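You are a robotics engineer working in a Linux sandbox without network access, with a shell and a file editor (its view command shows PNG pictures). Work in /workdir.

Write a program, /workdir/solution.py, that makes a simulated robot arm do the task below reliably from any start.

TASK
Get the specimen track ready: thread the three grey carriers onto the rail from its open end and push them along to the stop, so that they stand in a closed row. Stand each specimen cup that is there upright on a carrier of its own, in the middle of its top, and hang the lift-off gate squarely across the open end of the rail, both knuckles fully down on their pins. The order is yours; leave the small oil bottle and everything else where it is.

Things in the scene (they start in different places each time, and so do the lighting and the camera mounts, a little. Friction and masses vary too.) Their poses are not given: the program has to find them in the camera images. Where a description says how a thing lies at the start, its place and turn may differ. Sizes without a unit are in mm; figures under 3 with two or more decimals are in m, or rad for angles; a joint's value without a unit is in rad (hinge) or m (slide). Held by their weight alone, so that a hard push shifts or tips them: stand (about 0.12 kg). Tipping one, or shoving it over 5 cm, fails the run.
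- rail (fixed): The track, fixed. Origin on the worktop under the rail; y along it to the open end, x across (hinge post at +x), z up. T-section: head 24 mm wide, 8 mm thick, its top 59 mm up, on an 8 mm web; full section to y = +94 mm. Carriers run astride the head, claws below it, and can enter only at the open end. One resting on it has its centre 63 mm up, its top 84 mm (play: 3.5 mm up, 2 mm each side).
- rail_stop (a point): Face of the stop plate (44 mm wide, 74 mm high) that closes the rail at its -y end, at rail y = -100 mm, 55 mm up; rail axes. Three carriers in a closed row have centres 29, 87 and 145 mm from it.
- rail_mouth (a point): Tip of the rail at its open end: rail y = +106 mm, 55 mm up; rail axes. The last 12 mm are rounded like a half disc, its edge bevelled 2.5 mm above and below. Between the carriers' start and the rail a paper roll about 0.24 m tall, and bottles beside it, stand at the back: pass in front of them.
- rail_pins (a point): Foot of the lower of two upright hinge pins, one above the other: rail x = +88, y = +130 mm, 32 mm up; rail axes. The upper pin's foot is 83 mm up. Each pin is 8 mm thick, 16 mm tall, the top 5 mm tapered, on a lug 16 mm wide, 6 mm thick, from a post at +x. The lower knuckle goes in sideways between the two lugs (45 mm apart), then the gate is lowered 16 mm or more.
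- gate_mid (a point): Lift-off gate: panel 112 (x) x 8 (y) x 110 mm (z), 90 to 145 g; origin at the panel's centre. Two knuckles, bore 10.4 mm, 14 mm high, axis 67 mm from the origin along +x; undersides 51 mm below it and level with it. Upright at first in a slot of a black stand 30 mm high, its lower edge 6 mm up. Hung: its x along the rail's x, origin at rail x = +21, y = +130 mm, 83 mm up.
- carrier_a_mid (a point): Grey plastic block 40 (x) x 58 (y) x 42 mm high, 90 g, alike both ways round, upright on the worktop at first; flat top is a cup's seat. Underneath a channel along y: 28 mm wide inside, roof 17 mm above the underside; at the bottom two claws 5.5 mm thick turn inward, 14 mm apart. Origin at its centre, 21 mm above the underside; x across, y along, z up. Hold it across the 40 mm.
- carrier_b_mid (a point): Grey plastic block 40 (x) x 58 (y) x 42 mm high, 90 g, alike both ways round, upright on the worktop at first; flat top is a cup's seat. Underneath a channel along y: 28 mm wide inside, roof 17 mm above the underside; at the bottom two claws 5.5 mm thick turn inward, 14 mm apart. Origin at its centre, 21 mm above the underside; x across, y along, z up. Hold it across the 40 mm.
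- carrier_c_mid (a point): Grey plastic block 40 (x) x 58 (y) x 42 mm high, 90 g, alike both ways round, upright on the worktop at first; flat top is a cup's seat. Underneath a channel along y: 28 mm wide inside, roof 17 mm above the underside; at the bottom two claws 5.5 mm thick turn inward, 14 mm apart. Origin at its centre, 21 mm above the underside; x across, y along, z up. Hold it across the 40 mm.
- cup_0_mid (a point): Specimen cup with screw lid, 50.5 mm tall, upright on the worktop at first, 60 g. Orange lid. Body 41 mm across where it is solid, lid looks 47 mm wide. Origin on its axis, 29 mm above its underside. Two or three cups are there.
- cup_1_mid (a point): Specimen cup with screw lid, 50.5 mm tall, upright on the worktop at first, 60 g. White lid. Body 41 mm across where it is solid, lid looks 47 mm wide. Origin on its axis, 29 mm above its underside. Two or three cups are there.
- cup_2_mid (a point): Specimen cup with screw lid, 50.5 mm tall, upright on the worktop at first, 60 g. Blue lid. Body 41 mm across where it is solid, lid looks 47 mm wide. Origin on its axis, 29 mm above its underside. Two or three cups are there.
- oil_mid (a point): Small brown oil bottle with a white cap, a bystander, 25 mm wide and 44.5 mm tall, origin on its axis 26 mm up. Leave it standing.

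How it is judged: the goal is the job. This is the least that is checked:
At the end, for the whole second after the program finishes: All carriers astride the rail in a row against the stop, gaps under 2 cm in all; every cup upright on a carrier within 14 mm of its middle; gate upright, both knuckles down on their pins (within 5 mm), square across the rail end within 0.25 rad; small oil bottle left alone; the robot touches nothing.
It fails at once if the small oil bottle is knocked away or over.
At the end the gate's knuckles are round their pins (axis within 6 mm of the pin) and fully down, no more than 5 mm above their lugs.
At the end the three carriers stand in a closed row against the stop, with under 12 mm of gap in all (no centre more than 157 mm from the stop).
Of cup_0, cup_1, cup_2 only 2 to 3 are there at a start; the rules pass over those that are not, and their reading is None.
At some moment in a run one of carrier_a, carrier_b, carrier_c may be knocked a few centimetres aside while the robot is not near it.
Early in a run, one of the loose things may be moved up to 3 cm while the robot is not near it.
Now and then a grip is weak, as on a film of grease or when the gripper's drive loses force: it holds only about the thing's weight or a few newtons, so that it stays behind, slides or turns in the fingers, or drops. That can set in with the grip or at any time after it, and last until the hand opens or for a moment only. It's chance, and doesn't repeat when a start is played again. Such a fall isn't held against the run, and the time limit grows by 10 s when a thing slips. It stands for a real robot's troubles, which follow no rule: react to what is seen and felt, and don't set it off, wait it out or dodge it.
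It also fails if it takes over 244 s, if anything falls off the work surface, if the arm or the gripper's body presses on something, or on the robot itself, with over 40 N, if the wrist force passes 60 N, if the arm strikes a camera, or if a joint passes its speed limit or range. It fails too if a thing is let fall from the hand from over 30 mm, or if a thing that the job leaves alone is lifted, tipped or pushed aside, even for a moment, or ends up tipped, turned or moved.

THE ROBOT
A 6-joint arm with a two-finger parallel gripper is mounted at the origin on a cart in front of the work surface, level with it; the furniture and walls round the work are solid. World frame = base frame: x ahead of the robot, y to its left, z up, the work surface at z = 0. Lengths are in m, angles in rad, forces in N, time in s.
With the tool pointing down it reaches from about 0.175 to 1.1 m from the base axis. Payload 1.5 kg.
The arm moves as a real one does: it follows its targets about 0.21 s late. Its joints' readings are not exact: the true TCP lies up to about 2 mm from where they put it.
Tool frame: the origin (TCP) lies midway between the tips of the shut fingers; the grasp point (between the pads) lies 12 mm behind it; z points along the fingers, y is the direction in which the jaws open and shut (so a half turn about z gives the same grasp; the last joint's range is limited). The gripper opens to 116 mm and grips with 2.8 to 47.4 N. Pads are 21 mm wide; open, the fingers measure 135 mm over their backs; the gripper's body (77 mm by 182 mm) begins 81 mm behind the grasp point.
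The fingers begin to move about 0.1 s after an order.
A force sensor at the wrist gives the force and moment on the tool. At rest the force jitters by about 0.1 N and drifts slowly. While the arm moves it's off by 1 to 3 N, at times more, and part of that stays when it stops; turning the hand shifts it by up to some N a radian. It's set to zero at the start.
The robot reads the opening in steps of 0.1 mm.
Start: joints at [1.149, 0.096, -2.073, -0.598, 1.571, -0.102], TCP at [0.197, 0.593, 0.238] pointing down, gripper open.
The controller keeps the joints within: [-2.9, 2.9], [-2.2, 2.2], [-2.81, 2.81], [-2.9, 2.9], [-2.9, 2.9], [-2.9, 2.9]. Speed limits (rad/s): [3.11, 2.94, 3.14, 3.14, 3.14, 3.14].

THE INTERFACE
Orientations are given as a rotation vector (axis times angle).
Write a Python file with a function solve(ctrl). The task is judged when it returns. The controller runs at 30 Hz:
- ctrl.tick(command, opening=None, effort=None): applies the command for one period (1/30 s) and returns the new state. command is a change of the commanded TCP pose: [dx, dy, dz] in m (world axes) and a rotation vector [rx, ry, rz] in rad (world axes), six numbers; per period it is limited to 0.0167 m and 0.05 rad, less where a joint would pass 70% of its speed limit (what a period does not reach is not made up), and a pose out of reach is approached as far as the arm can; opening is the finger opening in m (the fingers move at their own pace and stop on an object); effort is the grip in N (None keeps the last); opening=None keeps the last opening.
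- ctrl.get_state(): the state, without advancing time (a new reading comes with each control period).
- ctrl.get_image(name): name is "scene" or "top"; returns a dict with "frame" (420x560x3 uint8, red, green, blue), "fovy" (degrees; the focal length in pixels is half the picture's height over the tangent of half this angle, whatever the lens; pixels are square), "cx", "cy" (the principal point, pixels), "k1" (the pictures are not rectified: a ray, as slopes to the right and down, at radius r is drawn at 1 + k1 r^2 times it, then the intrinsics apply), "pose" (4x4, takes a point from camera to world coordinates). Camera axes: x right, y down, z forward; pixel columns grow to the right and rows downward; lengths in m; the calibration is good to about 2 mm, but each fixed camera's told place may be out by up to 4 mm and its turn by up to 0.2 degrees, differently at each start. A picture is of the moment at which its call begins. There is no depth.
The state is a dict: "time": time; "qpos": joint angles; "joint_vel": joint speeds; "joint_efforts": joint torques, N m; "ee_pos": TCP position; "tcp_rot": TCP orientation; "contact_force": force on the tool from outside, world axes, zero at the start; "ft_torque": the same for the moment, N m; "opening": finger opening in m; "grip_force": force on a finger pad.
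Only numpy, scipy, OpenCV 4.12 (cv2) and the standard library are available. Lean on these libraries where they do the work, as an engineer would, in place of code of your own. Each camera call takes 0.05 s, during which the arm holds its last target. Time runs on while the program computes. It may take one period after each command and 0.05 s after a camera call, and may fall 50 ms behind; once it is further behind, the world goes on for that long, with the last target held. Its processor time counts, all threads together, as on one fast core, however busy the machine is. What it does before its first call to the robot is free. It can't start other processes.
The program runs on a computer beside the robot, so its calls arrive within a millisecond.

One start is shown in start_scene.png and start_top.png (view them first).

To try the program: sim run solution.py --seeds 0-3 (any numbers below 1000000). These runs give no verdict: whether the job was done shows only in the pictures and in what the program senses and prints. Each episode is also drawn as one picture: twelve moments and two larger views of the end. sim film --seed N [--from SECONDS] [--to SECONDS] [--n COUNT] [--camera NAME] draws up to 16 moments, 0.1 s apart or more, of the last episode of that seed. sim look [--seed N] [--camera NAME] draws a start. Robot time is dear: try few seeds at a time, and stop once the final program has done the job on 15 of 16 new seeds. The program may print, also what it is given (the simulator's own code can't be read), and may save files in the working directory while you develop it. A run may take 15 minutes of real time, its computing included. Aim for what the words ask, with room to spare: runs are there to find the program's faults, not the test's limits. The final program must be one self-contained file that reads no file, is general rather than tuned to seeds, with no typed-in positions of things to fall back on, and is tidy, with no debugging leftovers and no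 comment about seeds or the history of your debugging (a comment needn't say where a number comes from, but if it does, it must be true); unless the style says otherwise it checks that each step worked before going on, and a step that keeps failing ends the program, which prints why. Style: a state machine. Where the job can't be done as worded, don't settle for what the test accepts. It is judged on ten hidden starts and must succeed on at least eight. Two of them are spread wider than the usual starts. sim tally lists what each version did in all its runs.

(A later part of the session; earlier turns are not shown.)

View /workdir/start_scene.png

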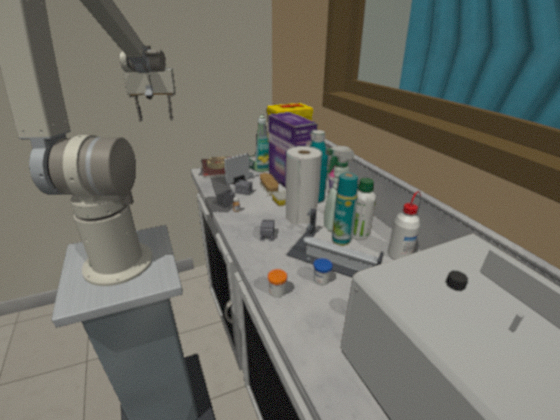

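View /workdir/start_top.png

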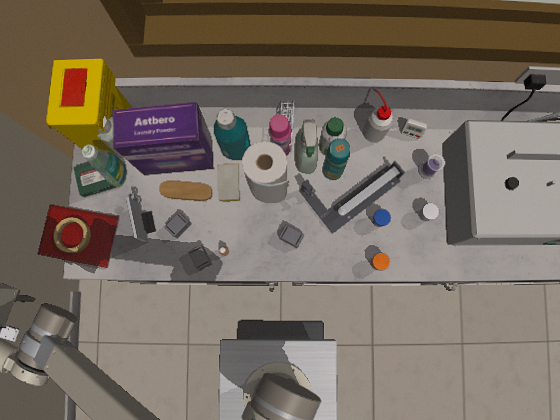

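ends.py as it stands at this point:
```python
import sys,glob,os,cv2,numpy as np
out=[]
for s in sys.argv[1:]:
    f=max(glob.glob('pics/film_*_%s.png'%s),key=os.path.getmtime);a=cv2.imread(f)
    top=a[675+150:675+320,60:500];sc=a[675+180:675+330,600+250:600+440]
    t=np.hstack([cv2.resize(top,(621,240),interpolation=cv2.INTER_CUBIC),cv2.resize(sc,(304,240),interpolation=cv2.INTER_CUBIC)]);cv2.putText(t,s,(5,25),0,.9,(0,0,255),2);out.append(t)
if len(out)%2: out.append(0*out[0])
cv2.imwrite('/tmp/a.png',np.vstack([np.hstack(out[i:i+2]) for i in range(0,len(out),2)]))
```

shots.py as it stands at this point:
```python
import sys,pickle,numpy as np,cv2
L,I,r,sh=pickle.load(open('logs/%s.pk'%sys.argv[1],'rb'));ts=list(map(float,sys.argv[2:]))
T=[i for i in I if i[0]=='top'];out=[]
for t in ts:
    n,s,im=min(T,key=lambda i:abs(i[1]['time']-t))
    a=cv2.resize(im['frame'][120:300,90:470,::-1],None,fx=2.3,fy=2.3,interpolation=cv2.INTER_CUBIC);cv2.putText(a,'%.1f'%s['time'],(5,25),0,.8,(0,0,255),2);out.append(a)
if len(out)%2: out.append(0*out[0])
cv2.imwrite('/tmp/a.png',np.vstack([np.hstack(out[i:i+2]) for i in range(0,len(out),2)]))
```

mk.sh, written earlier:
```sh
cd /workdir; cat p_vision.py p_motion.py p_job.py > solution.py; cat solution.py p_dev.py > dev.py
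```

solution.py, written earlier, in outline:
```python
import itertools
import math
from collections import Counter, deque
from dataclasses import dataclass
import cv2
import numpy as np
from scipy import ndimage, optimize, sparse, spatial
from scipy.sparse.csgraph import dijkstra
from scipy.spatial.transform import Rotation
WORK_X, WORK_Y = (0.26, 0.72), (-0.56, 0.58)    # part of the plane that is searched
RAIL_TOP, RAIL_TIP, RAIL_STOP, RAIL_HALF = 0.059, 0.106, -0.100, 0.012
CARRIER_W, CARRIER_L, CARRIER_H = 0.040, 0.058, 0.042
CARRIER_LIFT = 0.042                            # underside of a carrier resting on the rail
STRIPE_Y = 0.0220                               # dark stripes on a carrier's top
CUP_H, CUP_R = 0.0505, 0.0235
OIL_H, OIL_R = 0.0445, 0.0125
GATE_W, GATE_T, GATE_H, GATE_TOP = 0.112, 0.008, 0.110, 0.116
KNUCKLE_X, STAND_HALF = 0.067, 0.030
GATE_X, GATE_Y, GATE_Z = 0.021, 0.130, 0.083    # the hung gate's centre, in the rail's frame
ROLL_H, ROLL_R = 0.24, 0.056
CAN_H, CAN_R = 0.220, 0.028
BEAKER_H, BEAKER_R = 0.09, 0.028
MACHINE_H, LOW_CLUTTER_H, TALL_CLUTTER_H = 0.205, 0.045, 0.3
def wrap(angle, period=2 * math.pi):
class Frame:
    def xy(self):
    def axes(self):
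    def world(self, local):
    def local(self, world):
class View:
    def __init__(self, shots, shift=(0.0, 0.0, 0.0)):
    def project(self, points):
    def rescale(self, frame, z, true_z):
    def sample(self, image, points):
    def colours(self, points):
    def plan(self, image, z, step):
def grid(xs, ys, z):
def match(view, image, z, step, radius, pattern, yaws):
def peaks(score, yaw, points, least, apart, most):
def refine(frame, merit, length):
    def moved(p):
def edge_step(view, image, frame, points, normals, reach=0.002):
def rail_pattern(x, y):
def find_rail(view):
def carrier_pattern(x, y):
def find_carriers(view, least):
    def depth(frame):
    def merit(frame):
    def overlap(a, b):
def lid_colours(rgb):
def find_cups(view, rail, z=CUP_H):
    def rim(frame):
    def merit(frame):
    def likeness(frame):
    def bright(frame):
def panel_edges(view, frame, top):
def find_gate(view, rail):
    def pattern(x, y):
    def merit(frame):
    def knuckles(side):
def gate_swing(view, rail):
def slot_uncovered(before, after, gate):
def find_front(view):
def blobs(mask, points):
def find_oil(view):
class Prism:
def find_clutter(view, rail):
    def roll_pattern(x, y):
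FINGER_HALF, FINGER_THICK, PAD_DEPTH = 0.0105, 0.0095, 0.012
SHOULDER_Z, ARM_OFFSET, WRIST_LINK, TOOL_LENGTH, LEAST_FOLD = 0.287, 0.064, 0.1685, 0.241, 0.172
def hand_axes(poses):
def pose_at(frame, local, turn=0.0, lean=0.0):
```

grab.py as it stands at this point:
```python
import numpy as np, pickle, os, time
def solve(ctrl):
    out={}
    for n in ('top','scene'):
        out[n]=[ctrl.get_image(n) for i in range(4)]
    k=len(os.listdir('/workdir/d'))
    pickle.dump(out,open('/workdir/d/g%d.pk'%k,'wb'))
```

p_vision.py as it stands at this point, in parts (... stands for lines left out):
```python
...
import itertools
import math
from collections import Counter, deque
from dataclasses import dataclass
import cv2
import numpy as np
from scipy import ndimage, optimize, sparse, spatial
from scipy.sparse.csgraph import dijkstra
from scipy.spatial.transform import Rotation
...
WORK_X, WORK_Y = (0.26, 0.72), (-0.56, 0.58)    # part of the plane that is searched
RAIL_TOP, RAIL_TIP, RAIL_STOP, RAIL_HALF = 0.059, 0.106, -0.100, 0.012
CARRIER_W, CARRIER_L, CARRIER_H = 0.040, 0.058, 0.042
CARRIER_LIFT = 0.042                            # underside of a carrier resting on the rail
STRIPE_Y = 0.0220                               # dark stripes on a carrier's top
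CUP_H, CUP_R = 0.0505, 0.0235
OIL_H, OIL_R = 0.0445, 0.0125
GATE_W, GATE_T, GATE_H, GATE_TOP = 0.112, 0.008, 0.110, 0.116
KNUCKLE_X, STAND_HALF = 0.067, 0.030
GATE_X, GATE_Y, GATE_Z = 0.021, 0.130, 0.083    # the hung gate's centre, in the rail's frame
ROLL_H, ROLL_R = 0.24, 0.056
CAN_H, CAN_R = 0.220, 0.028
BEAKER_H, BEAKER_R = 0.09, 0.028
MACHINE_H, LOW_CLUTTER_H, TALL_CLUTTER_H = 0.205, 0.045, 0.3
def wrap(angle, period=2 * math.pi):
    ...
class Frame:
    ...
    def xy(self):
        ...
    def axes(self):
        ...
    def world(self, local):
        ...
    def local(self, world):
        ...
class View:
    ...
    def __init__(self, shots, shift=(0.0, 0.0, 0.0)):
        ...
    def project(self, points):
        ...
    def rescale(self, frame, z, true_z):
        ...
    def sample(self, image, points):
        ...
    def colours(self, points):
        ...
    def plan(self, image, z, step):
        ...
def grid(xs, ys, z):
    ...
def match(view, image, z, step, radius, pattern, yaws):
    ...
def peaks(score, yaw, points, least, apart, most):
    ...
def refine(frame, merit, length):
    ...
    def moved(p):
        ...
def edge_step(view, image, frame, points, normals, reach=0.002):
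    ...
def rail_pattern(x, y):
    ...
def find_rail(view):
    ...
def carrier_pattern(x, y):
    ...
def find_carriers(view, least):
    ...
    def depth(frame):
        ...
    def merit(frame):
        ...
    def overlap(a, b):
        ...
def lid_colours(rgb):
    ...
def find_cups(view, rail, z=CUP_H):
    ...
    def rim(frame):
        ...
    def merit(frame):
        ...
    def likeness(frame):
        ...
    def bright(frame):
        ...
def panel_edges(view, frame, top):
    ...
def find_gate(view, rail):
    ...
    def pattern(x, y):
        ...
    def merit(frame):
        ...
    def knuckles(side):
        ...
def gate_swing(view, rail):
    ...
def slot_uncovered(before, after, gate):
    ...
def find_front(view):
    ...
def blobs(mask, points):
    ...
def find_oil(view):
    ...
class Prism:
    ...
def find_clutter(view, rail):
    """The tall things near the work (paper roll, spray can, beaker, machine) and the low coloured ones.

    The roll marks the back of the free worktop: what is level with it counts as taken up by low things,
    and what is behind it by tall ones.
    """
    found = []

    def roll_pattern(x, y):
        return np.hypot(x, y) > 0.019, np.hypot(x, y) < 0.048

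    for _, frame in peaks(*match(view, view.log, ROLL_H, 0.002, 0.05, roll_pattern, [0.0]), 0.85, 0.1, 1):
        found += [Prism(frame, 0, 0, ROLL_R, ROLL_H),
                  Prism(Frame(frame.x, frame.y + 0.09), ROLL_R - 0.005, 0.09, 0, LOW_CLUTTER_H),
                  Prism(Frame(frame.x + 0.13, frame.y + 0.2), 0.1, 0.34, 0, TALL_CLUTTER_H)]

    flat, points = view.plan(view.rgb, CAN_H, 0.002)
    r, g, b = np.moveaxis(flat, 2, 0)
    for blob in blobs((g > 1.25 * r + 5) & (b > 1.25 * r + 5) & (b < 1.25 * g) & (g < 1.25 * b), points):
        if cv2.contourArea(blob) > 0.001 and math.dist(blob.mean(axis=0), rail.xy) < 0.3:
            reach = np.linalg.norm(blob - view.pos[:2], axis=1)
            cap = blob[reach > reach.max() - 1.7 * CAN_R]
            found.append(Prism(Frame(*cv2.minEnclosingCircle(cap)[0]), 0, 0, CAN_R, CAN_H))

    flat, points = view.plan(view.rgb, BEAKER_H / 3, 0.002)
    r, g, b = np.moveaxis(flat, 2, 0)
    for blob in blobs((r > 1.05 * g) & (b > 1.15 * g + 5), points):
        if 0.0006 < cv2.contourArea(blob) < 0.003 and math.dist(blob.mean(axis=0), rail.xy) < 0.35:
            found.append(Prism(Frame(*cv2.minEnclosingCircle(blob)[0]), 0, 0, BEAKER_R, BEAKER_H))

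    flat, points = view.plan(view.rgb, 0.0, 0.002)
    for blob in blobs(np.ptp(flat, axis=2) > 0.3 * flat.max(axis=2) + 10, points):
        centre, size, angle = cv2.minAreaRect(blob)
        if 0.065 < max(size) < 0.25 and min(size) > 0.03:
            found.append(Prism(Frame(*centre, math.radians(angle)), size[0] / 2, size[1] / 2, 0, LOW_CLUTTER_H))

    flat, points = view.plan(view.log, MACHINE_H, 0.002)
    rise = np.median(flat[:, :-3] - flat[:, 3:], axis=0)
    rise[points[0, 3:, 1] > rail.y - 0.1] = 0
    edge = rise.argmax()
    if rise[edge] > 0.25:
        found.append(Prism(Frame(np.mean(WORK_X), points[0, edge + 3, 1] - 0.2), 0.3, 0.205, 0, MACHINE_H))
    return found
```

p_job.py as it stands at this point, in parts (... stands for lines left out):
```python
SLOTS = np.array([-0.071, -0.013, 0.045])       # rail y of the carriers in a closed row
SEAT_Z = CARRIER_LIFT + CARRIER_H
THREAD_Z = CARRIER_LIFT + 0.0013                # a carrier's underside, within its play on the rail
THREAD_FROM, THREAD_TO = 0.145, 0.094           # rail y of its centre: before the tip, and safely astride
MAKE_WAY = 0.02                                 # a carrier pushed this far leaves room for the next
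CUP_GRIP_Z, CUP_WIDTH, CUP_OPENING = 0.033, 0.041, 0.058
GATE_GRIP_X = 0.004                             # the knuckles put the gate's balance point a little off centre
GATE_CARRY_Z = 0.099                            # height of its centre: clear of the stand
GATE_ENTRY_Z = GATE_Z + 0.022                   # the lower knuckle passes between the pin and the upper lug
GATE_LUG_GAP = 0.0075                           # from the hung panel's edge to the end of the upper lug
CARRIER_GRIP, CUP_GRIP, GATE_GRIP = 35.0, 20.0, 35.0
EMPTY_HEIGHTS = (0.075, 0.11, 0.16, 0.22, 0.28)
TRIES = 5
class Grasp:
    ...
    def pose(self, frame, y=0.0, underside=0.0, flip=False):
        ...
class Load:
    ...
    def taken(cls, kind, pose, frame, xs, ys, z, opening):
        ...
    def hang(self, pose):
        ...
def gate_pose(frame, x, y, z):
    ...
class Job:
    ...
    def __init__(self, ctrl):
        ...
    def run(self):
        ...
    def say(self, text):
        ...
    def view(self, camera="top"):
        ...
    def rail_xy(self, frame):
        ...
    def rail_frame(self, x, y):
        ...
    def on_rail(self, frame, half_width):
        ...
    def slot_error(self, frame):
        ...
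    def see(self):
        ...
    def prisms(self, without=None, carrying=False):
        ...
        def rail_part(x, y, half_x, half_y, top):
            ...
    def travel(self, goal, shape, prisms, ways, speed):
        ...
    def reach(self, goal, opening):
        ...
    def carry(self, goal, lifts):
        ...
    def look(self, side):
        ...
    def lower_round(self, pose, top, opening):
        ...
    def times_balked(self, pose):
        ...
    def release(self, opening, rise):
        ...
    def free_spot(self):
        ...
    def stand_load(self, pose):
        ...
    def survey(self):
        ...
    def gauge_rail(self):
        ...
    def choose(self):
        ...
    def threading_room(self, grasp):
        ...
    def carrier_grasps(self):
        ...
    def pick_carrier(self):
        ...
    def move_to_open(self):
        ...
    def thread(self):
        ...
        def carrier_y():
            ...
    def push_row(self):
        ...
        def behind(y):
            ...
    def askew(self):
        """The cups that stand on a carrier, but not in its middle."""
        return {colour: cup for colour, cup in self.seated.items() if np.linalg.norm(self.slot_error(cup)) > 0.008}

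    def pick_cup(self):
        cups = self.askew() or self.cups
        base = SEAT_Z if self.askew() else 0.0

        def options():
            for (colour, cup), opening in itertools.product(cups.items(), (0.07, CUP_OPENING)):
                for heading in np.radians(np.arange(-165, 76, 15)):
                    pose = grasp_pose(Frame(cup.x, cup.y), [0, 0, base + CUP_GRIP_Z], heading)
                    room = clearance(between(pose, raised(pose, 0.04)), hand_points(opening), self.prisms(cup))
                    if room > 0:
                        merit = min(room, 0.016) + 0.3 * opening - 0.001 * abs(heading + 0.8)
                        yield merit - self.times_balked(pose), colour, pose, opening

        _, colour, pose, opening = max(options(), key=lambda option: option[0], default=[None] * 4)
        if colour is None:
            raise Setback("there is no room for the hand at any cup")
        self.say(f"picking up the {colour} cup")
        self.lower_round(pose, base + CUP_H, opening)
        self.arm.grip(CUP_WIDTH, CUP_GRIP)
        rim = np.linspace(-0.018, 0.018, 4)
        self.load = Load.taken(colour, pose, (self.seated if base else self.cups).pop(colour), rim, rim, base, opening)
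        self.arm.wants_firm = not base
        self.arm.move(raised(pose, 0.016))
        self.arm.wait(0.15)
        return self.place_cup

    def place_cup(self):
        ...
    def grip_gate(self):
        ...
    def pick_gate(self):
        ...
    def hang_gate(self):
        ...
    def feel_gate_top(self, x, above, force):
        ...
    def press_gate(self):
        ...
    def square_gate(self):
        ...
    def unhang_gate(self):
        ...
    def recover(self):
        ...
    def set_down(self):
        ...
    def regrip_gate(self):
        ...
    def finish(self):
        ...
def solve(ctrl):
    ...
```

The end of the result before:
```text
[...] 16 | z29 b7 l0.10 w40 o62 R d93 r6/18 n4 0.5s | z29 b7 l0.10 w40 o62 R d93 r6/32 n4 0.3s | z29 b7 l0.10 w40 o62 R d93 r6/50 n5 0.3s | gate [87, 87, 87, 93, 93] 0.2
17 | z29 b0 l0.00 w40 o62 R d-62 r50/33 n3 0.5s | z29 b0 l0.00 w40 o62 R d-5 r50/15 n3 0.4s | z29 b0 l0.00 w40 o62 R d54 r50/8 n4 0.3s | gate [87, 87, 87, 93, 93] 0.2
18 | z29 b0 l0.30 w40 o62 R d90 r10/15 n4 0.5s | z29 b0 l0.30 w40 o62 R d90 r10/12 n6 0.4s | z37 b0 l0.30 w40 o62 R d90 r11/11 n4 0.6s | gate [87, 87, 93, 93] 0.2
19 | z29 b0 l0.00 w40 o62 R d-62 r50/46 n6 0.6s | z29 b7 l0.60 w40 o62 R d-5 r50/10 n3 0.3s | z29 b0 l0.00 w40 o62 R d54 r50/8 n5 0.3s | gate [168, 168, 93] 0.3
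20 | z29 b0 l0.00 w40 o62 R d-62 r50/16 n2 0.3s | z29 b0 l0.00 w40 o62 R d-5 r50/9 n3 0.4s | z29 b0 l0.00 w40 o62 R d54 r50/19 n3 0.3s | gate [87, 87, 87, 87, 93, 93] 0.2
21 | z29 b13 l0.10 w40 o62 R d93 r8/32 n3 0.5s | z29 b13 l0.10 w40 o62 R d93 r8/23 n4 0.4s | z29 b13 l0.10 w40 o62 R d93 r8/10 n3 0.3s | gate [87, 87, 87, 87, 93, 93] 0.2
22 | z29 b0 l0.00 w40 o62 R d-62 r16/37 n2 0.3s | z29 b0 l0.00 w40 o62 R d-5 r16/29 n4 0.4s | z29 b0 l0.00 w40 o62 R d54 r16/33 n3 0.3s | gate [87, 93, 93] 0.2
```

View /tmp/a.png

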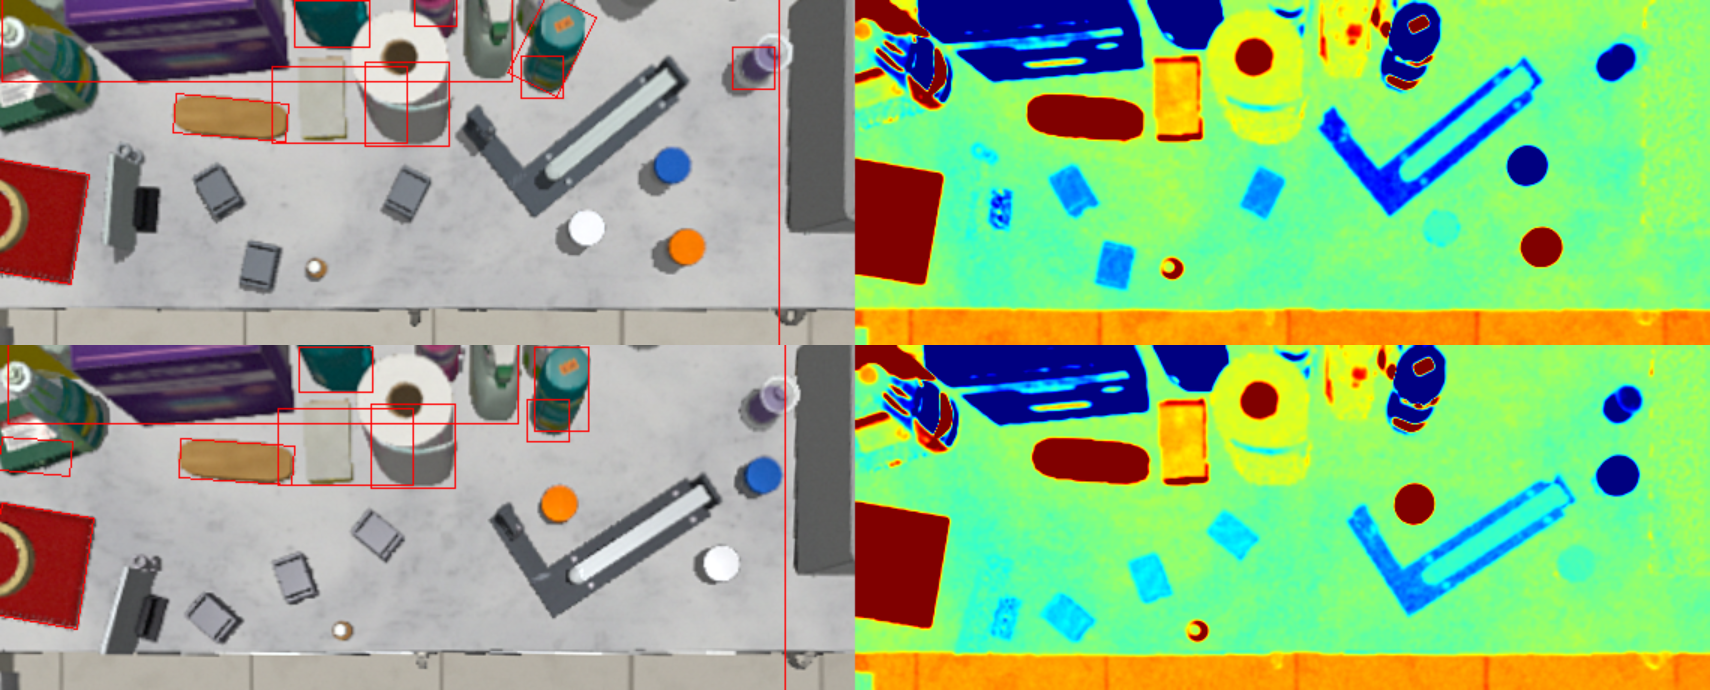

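```bash
cd /workdir && sed -i 's/(r > 1.05 \* g) & (b > 1.15 \* g + 5), points/(r > 1.03 * g) \& (b > 1.12 * g + 5), points/; s/if 0.0006 < cv2.contourArea(blob) < 0.003/if 0.0004 < cv2.contourArea(blob) < 0.003/' p_vision.py && sh mk.sh && python3 - <<'E'
import sys;sys.path.insert(0,'/workdir')
from solution import *
import pickle
class C:
    def get_state(s): return dict(time=0,ee_pos=np.array([.197,.593,.238]),tcp_rot=np.array([2.546,1.839,0]),opening=.116,contact_force=np.zeros(3),grip_force=99)
for k in range(23):
    v=View(pickle.load(open('/workdir/d/g%d.pk'%k,'rb'))['top'][:2]);j=Job(C());j.rail=find_rail(v);A=find_clutter(v,j.rail)
    G=[Grasp(*g) for g in itertools.product((0.029, 0.037), (0.0, 0.007, 0.013), (0, 0.1, 0.2, 0.3, 0.45, 0.6))]
    o=[]
    for cl in (A,[p for p in A if p.top!=TALL_CLUTTER_H]):
        j.clutter=cl;R=np.array([j.threading_room(g)[1] for g in G]);o.append((round(R.max()*1e3),int((R>.002).sum())))
    print(k,o,[(round(float(p.frame.x),3),round(float(p.frame.y),3)) for p in A if p.top==BEAKER_H])
E
for a in 0 40 80 120; do python3 t9.py $a $((a+40)) > /tmp/t9_$a.txt 2>&1 & done; wait; cat /tmp/t9_{0,40,80,120}.txt | grep -v " ok "; cat /tmp/t9_{0,40,80,120}.txt | grep -c LENGTH;  cat /tmp/t9_{0,40,80,120}.txt | grep -c MOVE
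```

```text
0 [(48, 36), (48, 36)] [(0.714, -0.001), (0.628, -0.426)]
1 [(20, 36), (20, 36)] [(0.718, -0.005), (0.633, -0.432)]
2 [(20, 36), (20, 36)] [(0.718, -0.002), (0.635, -0.431)]
3 [(50, 35), (50, 35)] [(0.633, -0.435)]
4 [(3, 2), (3, 2)] [(0.713, -0.005), (0.625, -0.43)]
5 [(38, 36), (38, 36)] [(0.717, -0.005), (0.63, -0.431)]
6 [(26, 36), (26, 36)] [(0.716, -0.003), (0.634, -0.434)]
7 [(50, 36), (50, 36)] [(0.633, -0.432)]
8 [(50, 36), (50, 36)] [(0.716, -0.006), (0.63, -0.433)]
9 [(50, 36), (50, 36)] [(0.718, -0.002), (0.637, -0.43)]
10 [(7, 18), (7, 18)] [(0.717, -0.003), (0.631, -0.429)]
11 [(50, 36), (50, 36)] [(0.625, -0.433)]
12 [(19, 36), (19, 36)] [(0.716, -0.002), (0.63, -0.43)]
13 [(11, 18), (11, 18)] [(0.717, -0.002), (0.633, -0.433)]
14 [(50, 36), (50, 36)] [(0.628, -0.43)]
15 [(50, 36), (50, 36)] [(0.715, 0.002), (0.631, -0.427)]
16 [(7, 8), (7, 8)] [(0.716, 0.0), (0.632, -0.429)]
17 [(50, 36), (50, 36)] [(0.715, -0.006), (0.631, -0.436)]
18 [(14, 28), (14, 28)] [(0.717, 0.002), (0.63, -0.426)]
19 [(50, 36), (50, 36)] [(0.716, 0.003), (0.634, -0.425)]
20 [(50, 36), (50, 36)] [(0.695, -0.01), (0.632, -0.436)]
21 [(9, 8), (9, 8)] [(0.717, 0.003), (0.634, -0.43)]
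22 [(50, 36), (50, 36)] [(0.714, -0.006), (0.629, -0.435)]
136 FAIL cup there is no room for the hand at any cup [] rail 0.46 -0.32 0.36 cuproom 0 move 42 cpu 1.9
156 FAIL cup there is no room for the hand at any cup [] rail 0.46 -0.33 0.35 cuproom 0 move 33 cpu 1.0
0
7
```

```bash
cd /workdir && cp p_job.py /tmp/p_job.bak && python3 - <<'E'
p=open('p_job.py').read()
a=p.index("        def options():\n            for (colour, cup), opening");b=p.index('        self.say(f"picking up the {colour} cup")')
print(p[a:b])
p=p[:a]+'''        def options(colour):
            prisms = self.prisms(cups[colour])
            for opening, heading in itertools.product((0.07, CUP_OPENING), np.radians(np.arange(-165, 76, 15))):
                pose = grasp_pose(cups[colour], [0, 0, base + CUP_GRIP_Z], heading)
                room = clearance(between(pose, raised(pose, 0.04)), hand_points(opening), prisms)
                merit = min(room, 0.016) + 0.3 * opening - 0.001 * abs(heading + 0.8) - self.times_balked(pose)
                if room > 0:
                    yield merit, room, colour, pose, opening

        best = [max(found, key=lambda option: option[0]) for found in map(list, map(options, cups)) if found]
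        if not best:
            raise Setback("there is no room for the hand at any cup")
        _, _, colour, pose, opening = min(best, key=lambda option: (option[1] < 0.005 or option[0] < 0, option[1]))
'''+p[b:]
open('p_job.py','w').write(p)
E
sh mk.sh; grep -n "Frame(\*refine\|rescale" p_vision.py; for a in 0 40 80 120; do python3 t9.py $a $((a+40)) > /tmp/t9_$a.txt 2>&1 & done; wait; cat /tmp/t9_{0,40,80,120}.txt | grep -v " ok "; python3 t11.py 136 137 2>/dev/null | head -30 | cut -c1-150|tail -14
```

```text
        def options():
            for (colour, cup), opening in itertools.product(cups.items(), (0.07, CUP_OPENING)):
                for heading in np.radians(np.arange(-165, 76, 15)):
                    pose = grasp_pose(Frame(cup.x, cup.y), [0, 0, base + CUP_GRIP_Z], heading)
                    room = clearance(between(pose, raised(pose, 0.04)), hand_points(opening), self.prisms(cup))
                    if room > 0:
                        merit = min(room, 0.016) + 0.3 * opening - 0.001 * abs(heading + 0.8)
                        yield merit - self.times_balked(pose), colour, pose, opening

        _, colour, pose, opening = max(options(), key=lambda option: option[0], default=[None] * 4)
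        if colour is None:
            raise Setback("there is no room for the hand at any cup")

88:    def rescale(self, frame, z, true_z):
271:        fits = [Frame(*refine(frame, merit, 1.0)[1].xy) for frame in spots if colour != "white" or bright(frame)]
136 FAIL cup there is no room for the hand at any cup [] rail 0.46 -0.32 0.36 cuproom 0 move 43 cpu 2.0
156 FAIL cup there is no room for the hand at any cup [] rail 0.46 -0.33 0.35 cuproom 0 move 33 cpu 1.0
[ 0.49  -0.672  0.     0.3    0.205  0.     0.205]
[ 0.456 -0.319  0.358  0.012  0.103  0.     0.059]
[ 0.494 -0.419  0.358  0.022  0.004  0.     0.074]
[ 0.449 -0.301  0.358  0.03   0.125  0.     0.006]
[ 0.468 -0.179  0.358  0.06   0.016  0.     0.006]
[ 0.507 -0.164  0.358  0.022  0.009  0.     0.1  ]
[0.398 0.4   0.007 0.03  0.03  0.    0.03 ]
[ 0.386 -0.424  0.     0.     0.     0.024  0.05 ]
[ 0.482 -0.388  0.     0.     0.     0.024  0.134]
[ 0.462 -0.334  0.     0.     0.     0.024  0.134]
[ 0.462 -0.334  0.358  0.02   0.087  0.     0.084]
[0.408 0.108 3.01  0.    0.    0.022 0.11 ]
[0.398 0.4   0.007 0.056 0.006 0.002 0.116]
[ 0.255 -0.23   0.17   0.     0.   ] [ 0.40636377 -0.18577836  0.0603     -1.21255589  0.        ]
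```

```bash
cd /workdir && cp /tmp/p_job.bak p_job.py && sh mk.sh && awk 'length>120' solution.py; md5sum solution.py; sim run solution.py --seeds 106 > r106.txt 2>&1 & sim run solution.py --seeds 108-110 > r108.txt 2>&1; wait; cut -c1-200 r106.txt r108.txt; python3 ends.py 106 108 109 110
```

View /tmp/a.png

```text
2fde57b9c47221741165d18f1c23f738  solution.py
seed 106: ran (155.19 s, 4.96 s of it while the program computed)
  peaks (forces smoothed over 0.04 s; joint_speed as a share of its limit): {'wrist_N': 13.01, 'joint_speed': 0.69}
  printed:
       7.5 s  rail x corrected by 3.0 mm
      11.6 s  rail y corrected by 0.8 mm
      14.1 s  picking up a carrier
      29.6 s  carrier threaded to rail y = 71 mm
      41.2 s  picking up a carrier
      55.1 s  carrier threaded to rail y = 83 mm
      66.6 s  picking up a carrier
      81.3 s  carrier threaded to rail y = 83 mm
      89.9 s  row closed, its end +0.5 mm from its place
      91.4 s  picking up the blue cup
     104.6 s  picking up the white cup
     119.0 s  picking up the gate
     152.3 s  gate hung: top -2.4 mm from its height, 2.4 mm lower at the free end
     153.5 s  done: 2 cups within 2.3 mm of the middle, gate -0.06 rad from square
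seed 106 drawn, picture: /workdir/pics/film_55_106.png
1 run
seed 108: ran (142.78 s, 5.75 s of it while the program computed)
  peaks (forces smoothed over 0.04 s; joint_speed as a share of its limit): {'wrist_N': 13.06, 'joint_speed': 0.45}
  printed:
       7.3 s  rail x corrected by 0.1 mm
      11.0 s  rail y corrected by 3.3 mm
      13.4 s  picking up a carrier
      24.8 s  carrier threaded to rail y = 82 mm
      36.1 s  picking up a carrier
      47.6 s  carrier threaded to rail y = 82 mm
      58.9 s  picking up a carrier
      71.5 s  carrier threaded to rail y = 82 mm
      80.1 s  row closed, its end +0.4 mm from its place
      81.6 s  picking up the orange cup
      94.0 s  picking up the blue cup
     107.1 s  picking up the gate
     139.8 s  gate hung: top -2.4 mm from its height, 2.5 mm lower at the free end
     141.0 s  done: 2 cups within 1.7 mm of the middle, gate -0.03 rad from square
seed 109: ran (155.53 s, 5.83 s of it while the program computed)
  peaks (forces smoothed over 0.04 s; joint_speed as a share of its limit): {'wrist_N': 15.14, 'joint_speed': 0.55}
  printed:
       7.7 s  rail x corrected by 3.9 mm
      11.3 s  rail y corrected by 4.3 mm
      13.6 s  picking up a carrier
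      29.1 s  carrier threaded to rail y = -62 mm
      32.5 s  picking up a carrier
      38.7 s  thread: the grip weakened to 26.2 N
      43.0 s  picking up a carrier
      50.0 s  thread: the grip weakened to 19.7 N
      55.6 s  picking up a carrier
      69.4 s  carrier threaded to rail y = -5 mm
      72.6 s  picking up a carrier
      85.9 s  carrier threaded to rail y = 55 mm
      94.5 s  row closed, its end +0.4 mm from its place
      95.8 s  picking up the white cup
     107.8 s  picking up the orange cup
     120.7 s  picking up the gate
     152.7 s  gate hung: top -2.4 mm from its height, 2.4 mm lower at the free end
     153.7 s  done: 2 cups within 1.6 mm of the middle, gate -0.03 rad from square
seed 110: ran (150.79 s, 5.42 s of it while the program computed)
  peaks (forces smoothed over 0.04 s; joint_speed as a share of its limit): {'wrist_N': 14.64, 'joint_speed': 0.5}
  printed:
       7.8 s  rail x corrected by 4.8 mm
      12.4 s  rail y corrected by -2.5 mm
      14.7 s  picking up a carrier
      31.2 s  carrier threaded to rail y = -62 mm
      34.6 s  picking up a carrier
      49.5 s  carrier threaded to rail y = -5 mm
      52.7 s  picking up a carrier
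      67.7 s  carrier threaded to rail y = 55 mm
      76.1 s  row closed, its end +0.4 mm from its place
      77.5 s  picking up the orange cup
      89.7 s  picking up the blue cup
     101.5 s  picking up the white cup
     115.8 s  picking up the gate
     147.9 s  gate hung: top -2.4 mm from its height, 2.4 mm lower at the free end
     149.0 s  done: 3 cups within 2.2 mm of the middle, gate -0.05 rad from square
seed 108 drawn, picture: /workdir/pics/film_58_108.png
seed 109 drawn, picture: /workdir/pics/film_58_109.png
seed 110 drawn, picture: /workdir/pics/film_58_110.png
3 run
```

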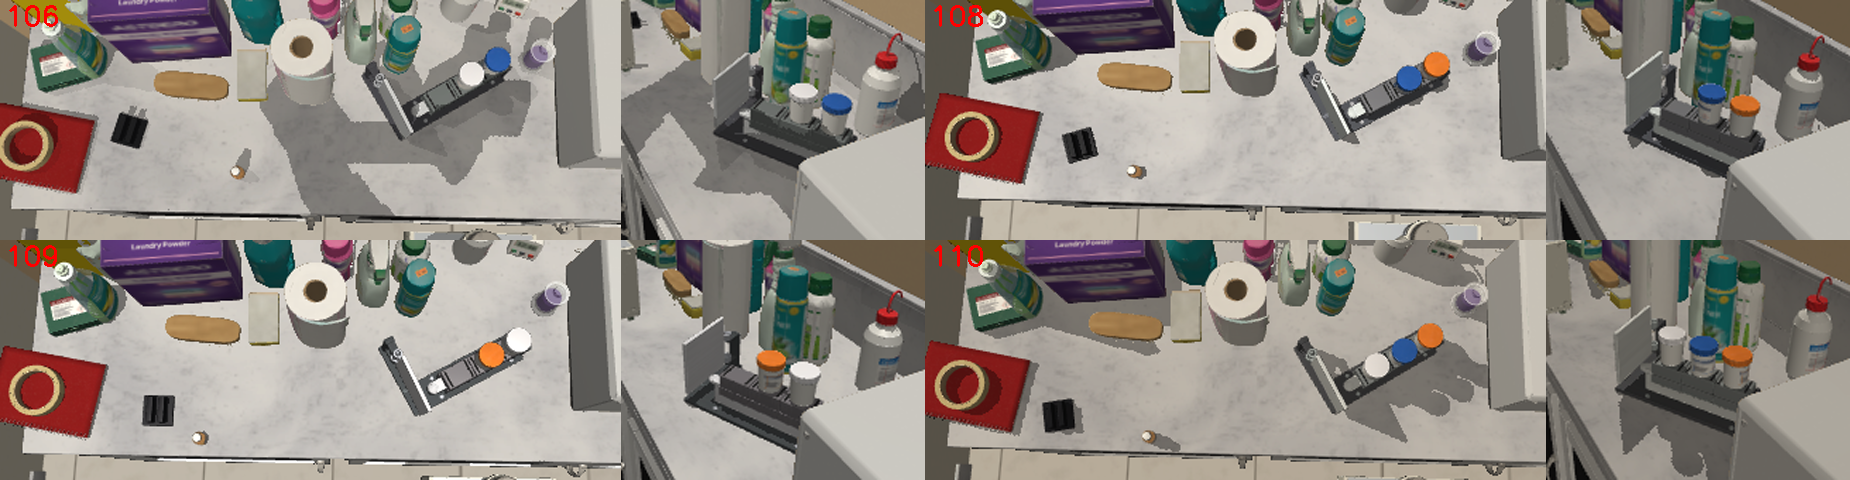

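```bash
cd /workdir && sim run solution.py --seeds 111-114 > r111.txt 2>&1; grep -v "picking up\|corrected by\|threaded to\|printed\|drawn" r111.txt | cut -c1-200; python3 ends.py 111 112 113 114
```

View /tmp/a.png

```text
seed 111: ran (160.91 s, 6.21 s of it while the program computed)
  peaks (forces smoothed over 0.04 s; joint_speed as a share of its limit): {'wrist_N': 14.86, 'joint_speed': 0.68}
      20.4 s  thread: the grip weakened to 20.2 N
      50.0 s  thread: the grip weakened to 5.0 N
      96.5 s  row closed, its end +0.4 mm from its place
     158.2 s  gate hung: top -2.4 mm from its height, 2.4 mm lower at the free end
     159.1 s  done: 2 cups within 1.3 mm of the middle, gate -0.07 rad from square
seed 112: ran (145.51 s, 5.31 s of it while the program computed)
  peaks (forces smoothed over 0.04 s; joint_speed as a share of its limit): {'wrist_N': 12.4, 'joint_speed': 0.46}
      19.2 s  thread: the grip weakened to 20.8 N
      82.4 s  row closed, its end +0.4 mm from its place
     142.8 s  gate hung: top -2.3 mm from its height, 2.5 mm lower at the free end
     143.8 s  done: 2 cups within 1.6 mm of the middle, gate -0.03 rad from square
seed 113: ran (136.54 s, 5.21 s of it while the program computed)
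  peaks (forces smoothed over 0.04 s; joint_speed as a share of its limit): {'wrist_N': 12.75, 'joint_speed': 0.48}
      74.3 s  row closed, its end +0.5 mm from its place
     133.6 s  gate hung: top -2.4 mm from its height, 2.4 mm lower at the free end
     134.7 s  done: 2 cups within 1.8 mm of the middle, gate -0.03 rad from square
seed 114: ran (168.39 s, 6.89 s of it while the program computed)
  peaks (forces smoothed over 0.04 s; joint_speed as a share of its limit): {'wrist_N': 11.12, 'joint_speed': 0.67}
      78.1 s  row closed, its end +0.4 mm from its place
     112.3 s  pick_cup: the grip weakened to 11.2 N
     165.6 s  gate hung: top -2.4 mm from its height, 2.4 mm lower at the free end
     166.6 s  done: 3 cups within 2.4 mm of the middle, gate -0.07 rad from square
4 run
```

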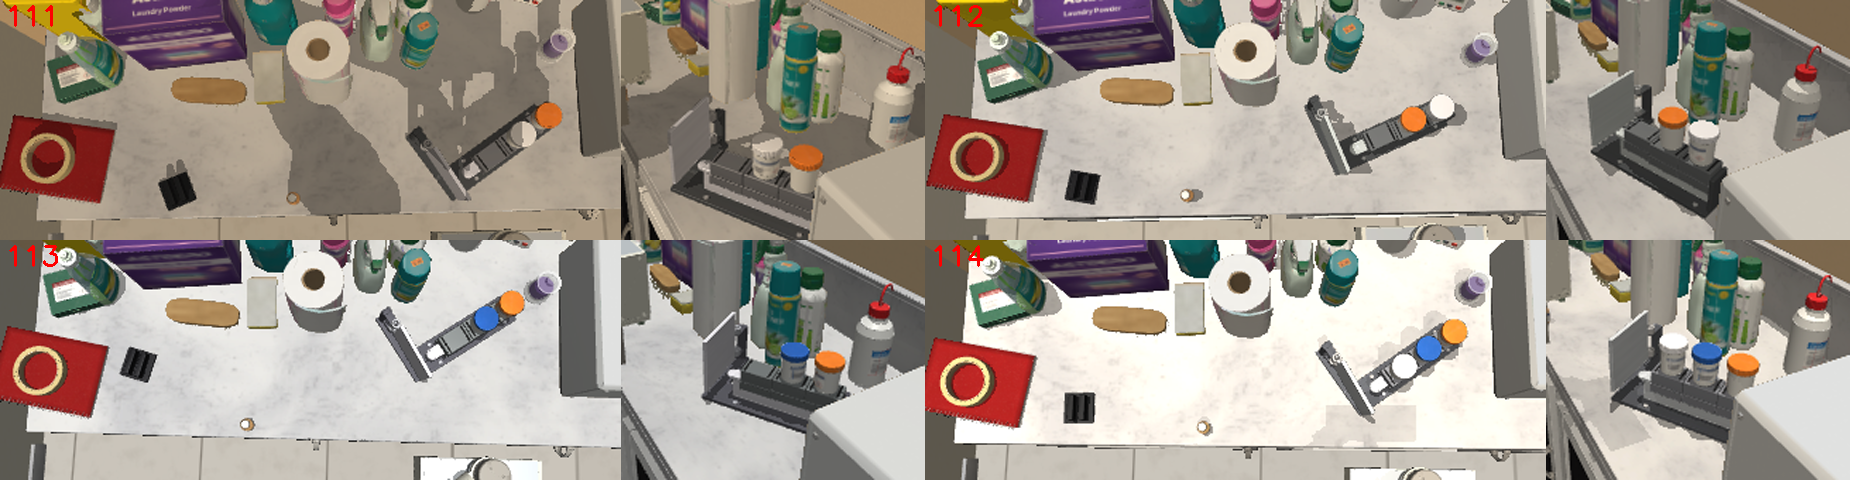

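```bash
cd /workdir && sim run solution.py --seeds 115-118 > r115.txt 2>&1; grep -v "picking up\|corrected by\|threaded to\|printed\|drawn" r115.txt | cut -c1-200; python3 ends.py 115 116 117 118
```

View /tmp/a.png

```text
seed 115: ran (71.87 s, 5.83 s of it while the program computed)
  peaks (forces smoothed over 0.04 s; joint_speed as a share of its limit): {'wrist_N': 7.57, 'joint_speed': 0.56}
      38.9 s  pick_carrier: the fingers shut to 0.4 mm, not 40 mm
      46.8 s  pick_carrier: the fingers shut to 0.4 mm, not 40 mm
      54.7 s  pick_carrier: the fingers shut to 0.4 mm, not 40 mm
      62.6 s  pick_carrier: the fingers shut to 0.4 mm, not 40 mm
      70.6 s  pick_carrier: the fingers shut to 0.4 mm, not 40 mm
      70.6 s  giving up: pick_carrier has failed 5 times
seed 116: ran (152.95 s, 5.95 s of it while the program computed)
  peaks (forces smoothed over 0.04 s; joint_speed as a share of its limit): {'wrist_N': 15.56, 'joint_speed': 0.68}
      89.5 s  row closed, its end +0.4 mm from its place
     150.0 s  gate hung: top -2.4 mm from its height, 2.4 mm lower at the free end
     151.1 s  done: 2 cups within 2.3 mm of the middle, gate -0.02 rad from square
seed 117: ran (163.69 s, 5.59 s of it while the program computed)
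  peaks (forces smoothed over 0.04 s; joint_speed as a share of its limit): {'wrist_N': 13.35, 'joint_speed': 0.56}
      89.0 s  row closed, its end +0.4 mm from its place
     108.7 s  pick_cup: the grip weakened to 11.2 N
     160.8 s  gate hung: top -2.4 mm from its height, 2.4 mm lower at the free end
     161.9 s  done: 2 cups within 3.3 mm of the middle, gate -0.06 rad from square
seed 118: ran (157.72 s, 5.58 s of it while the program computed)
  peaks (forces smoothed over 0.04 s; joint_speed as a share of its limit): {'wrist_N': 15.43, 'joint_speed': 0.47}
      94.5 s  row closed, its end +0.4 mm from its place
     154.7 s  gate hung: top -2.4 mm from its height, 2.5 mm lower at the free end
     155.9 s  done: 2 cups within 1.5 mm of the middle, gate -0.03 rad from square
4 run
```

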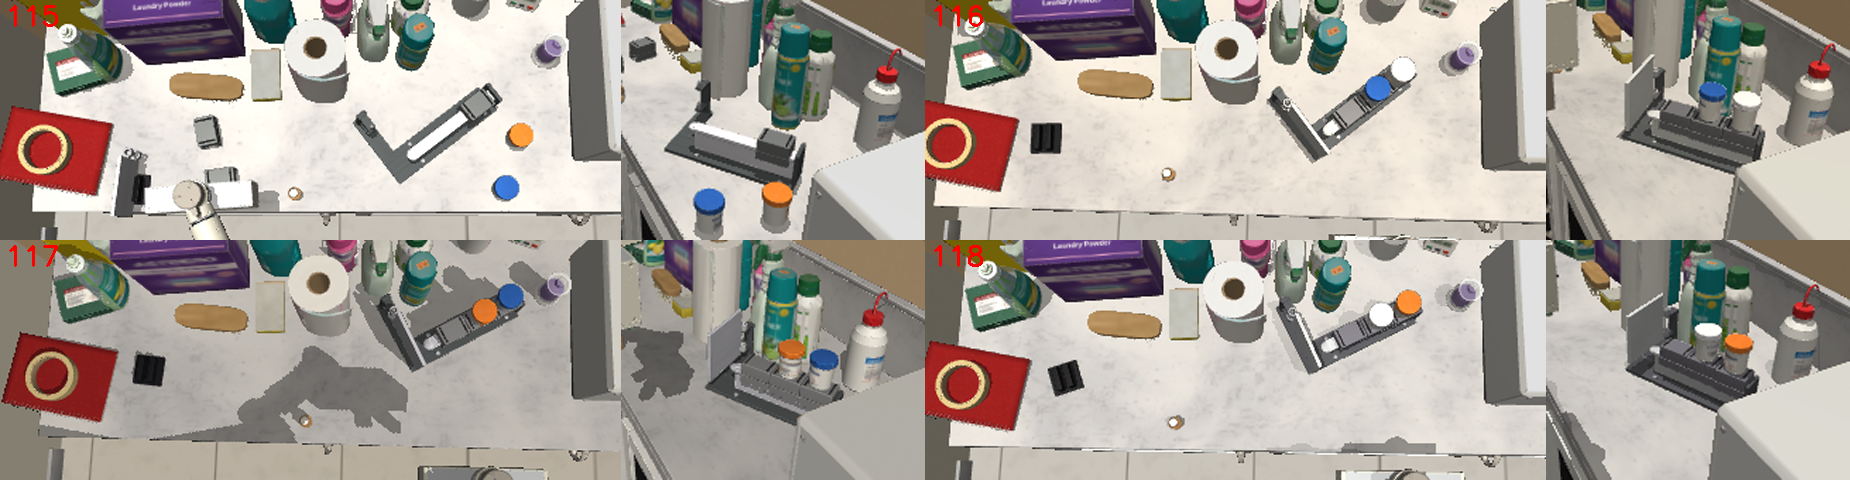

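```bash
cd /workdir && cat > hook115.py <<'E'

def HOOK(j):
    pc=j.pick_carrier
    def pick_carrier():
        print([(round(float(f.x),3),round(float(f.y),3),round(float(f.yaw),2)) for f in j.loose],j.front)
        if j.mounted: raise SystemExit
        return pc()
    j.pick_carrier=pick_carrier
E
cat dev.py hook115.py > dev115.py; sim run dev115.py --seeds 115 | cut -c1-200; python3 shots.py 21 12 34
```

View /tmp/a.png

```text
seed 115: stopped at 33.70 s: the program stopped with an error, or used up its computing time (33.7 s, 2.27 s of it while the program computed)
  peaks (forces smoothed over 0.04 s; joint_speed as a share of its limit): {'wrist_N': 7.55, 'joint_speed': 0.56}
  printed:
       7.4 s  rail x corrected by 1.2 mm
      11.6 s  rail y corrected by 0.2 mm
    [(0.447, 0.082, 1.97), (0.468, 0.257, 1.79), (0.406, 0.181, 0.12)] 0.31200000000000006
      13.8 s  picking up a carrier
      29.7 s  carrier threaded to rail y = -62 mm
    [(0.375, 0.226, 0.14), (0.468, 0.257, 1.79), (0.33, 0.226, 1.64)] 0.31200000000000006
    log 21
seed 115 drawn, picture: /workdir/pics/film_67_115.png
1 run
```

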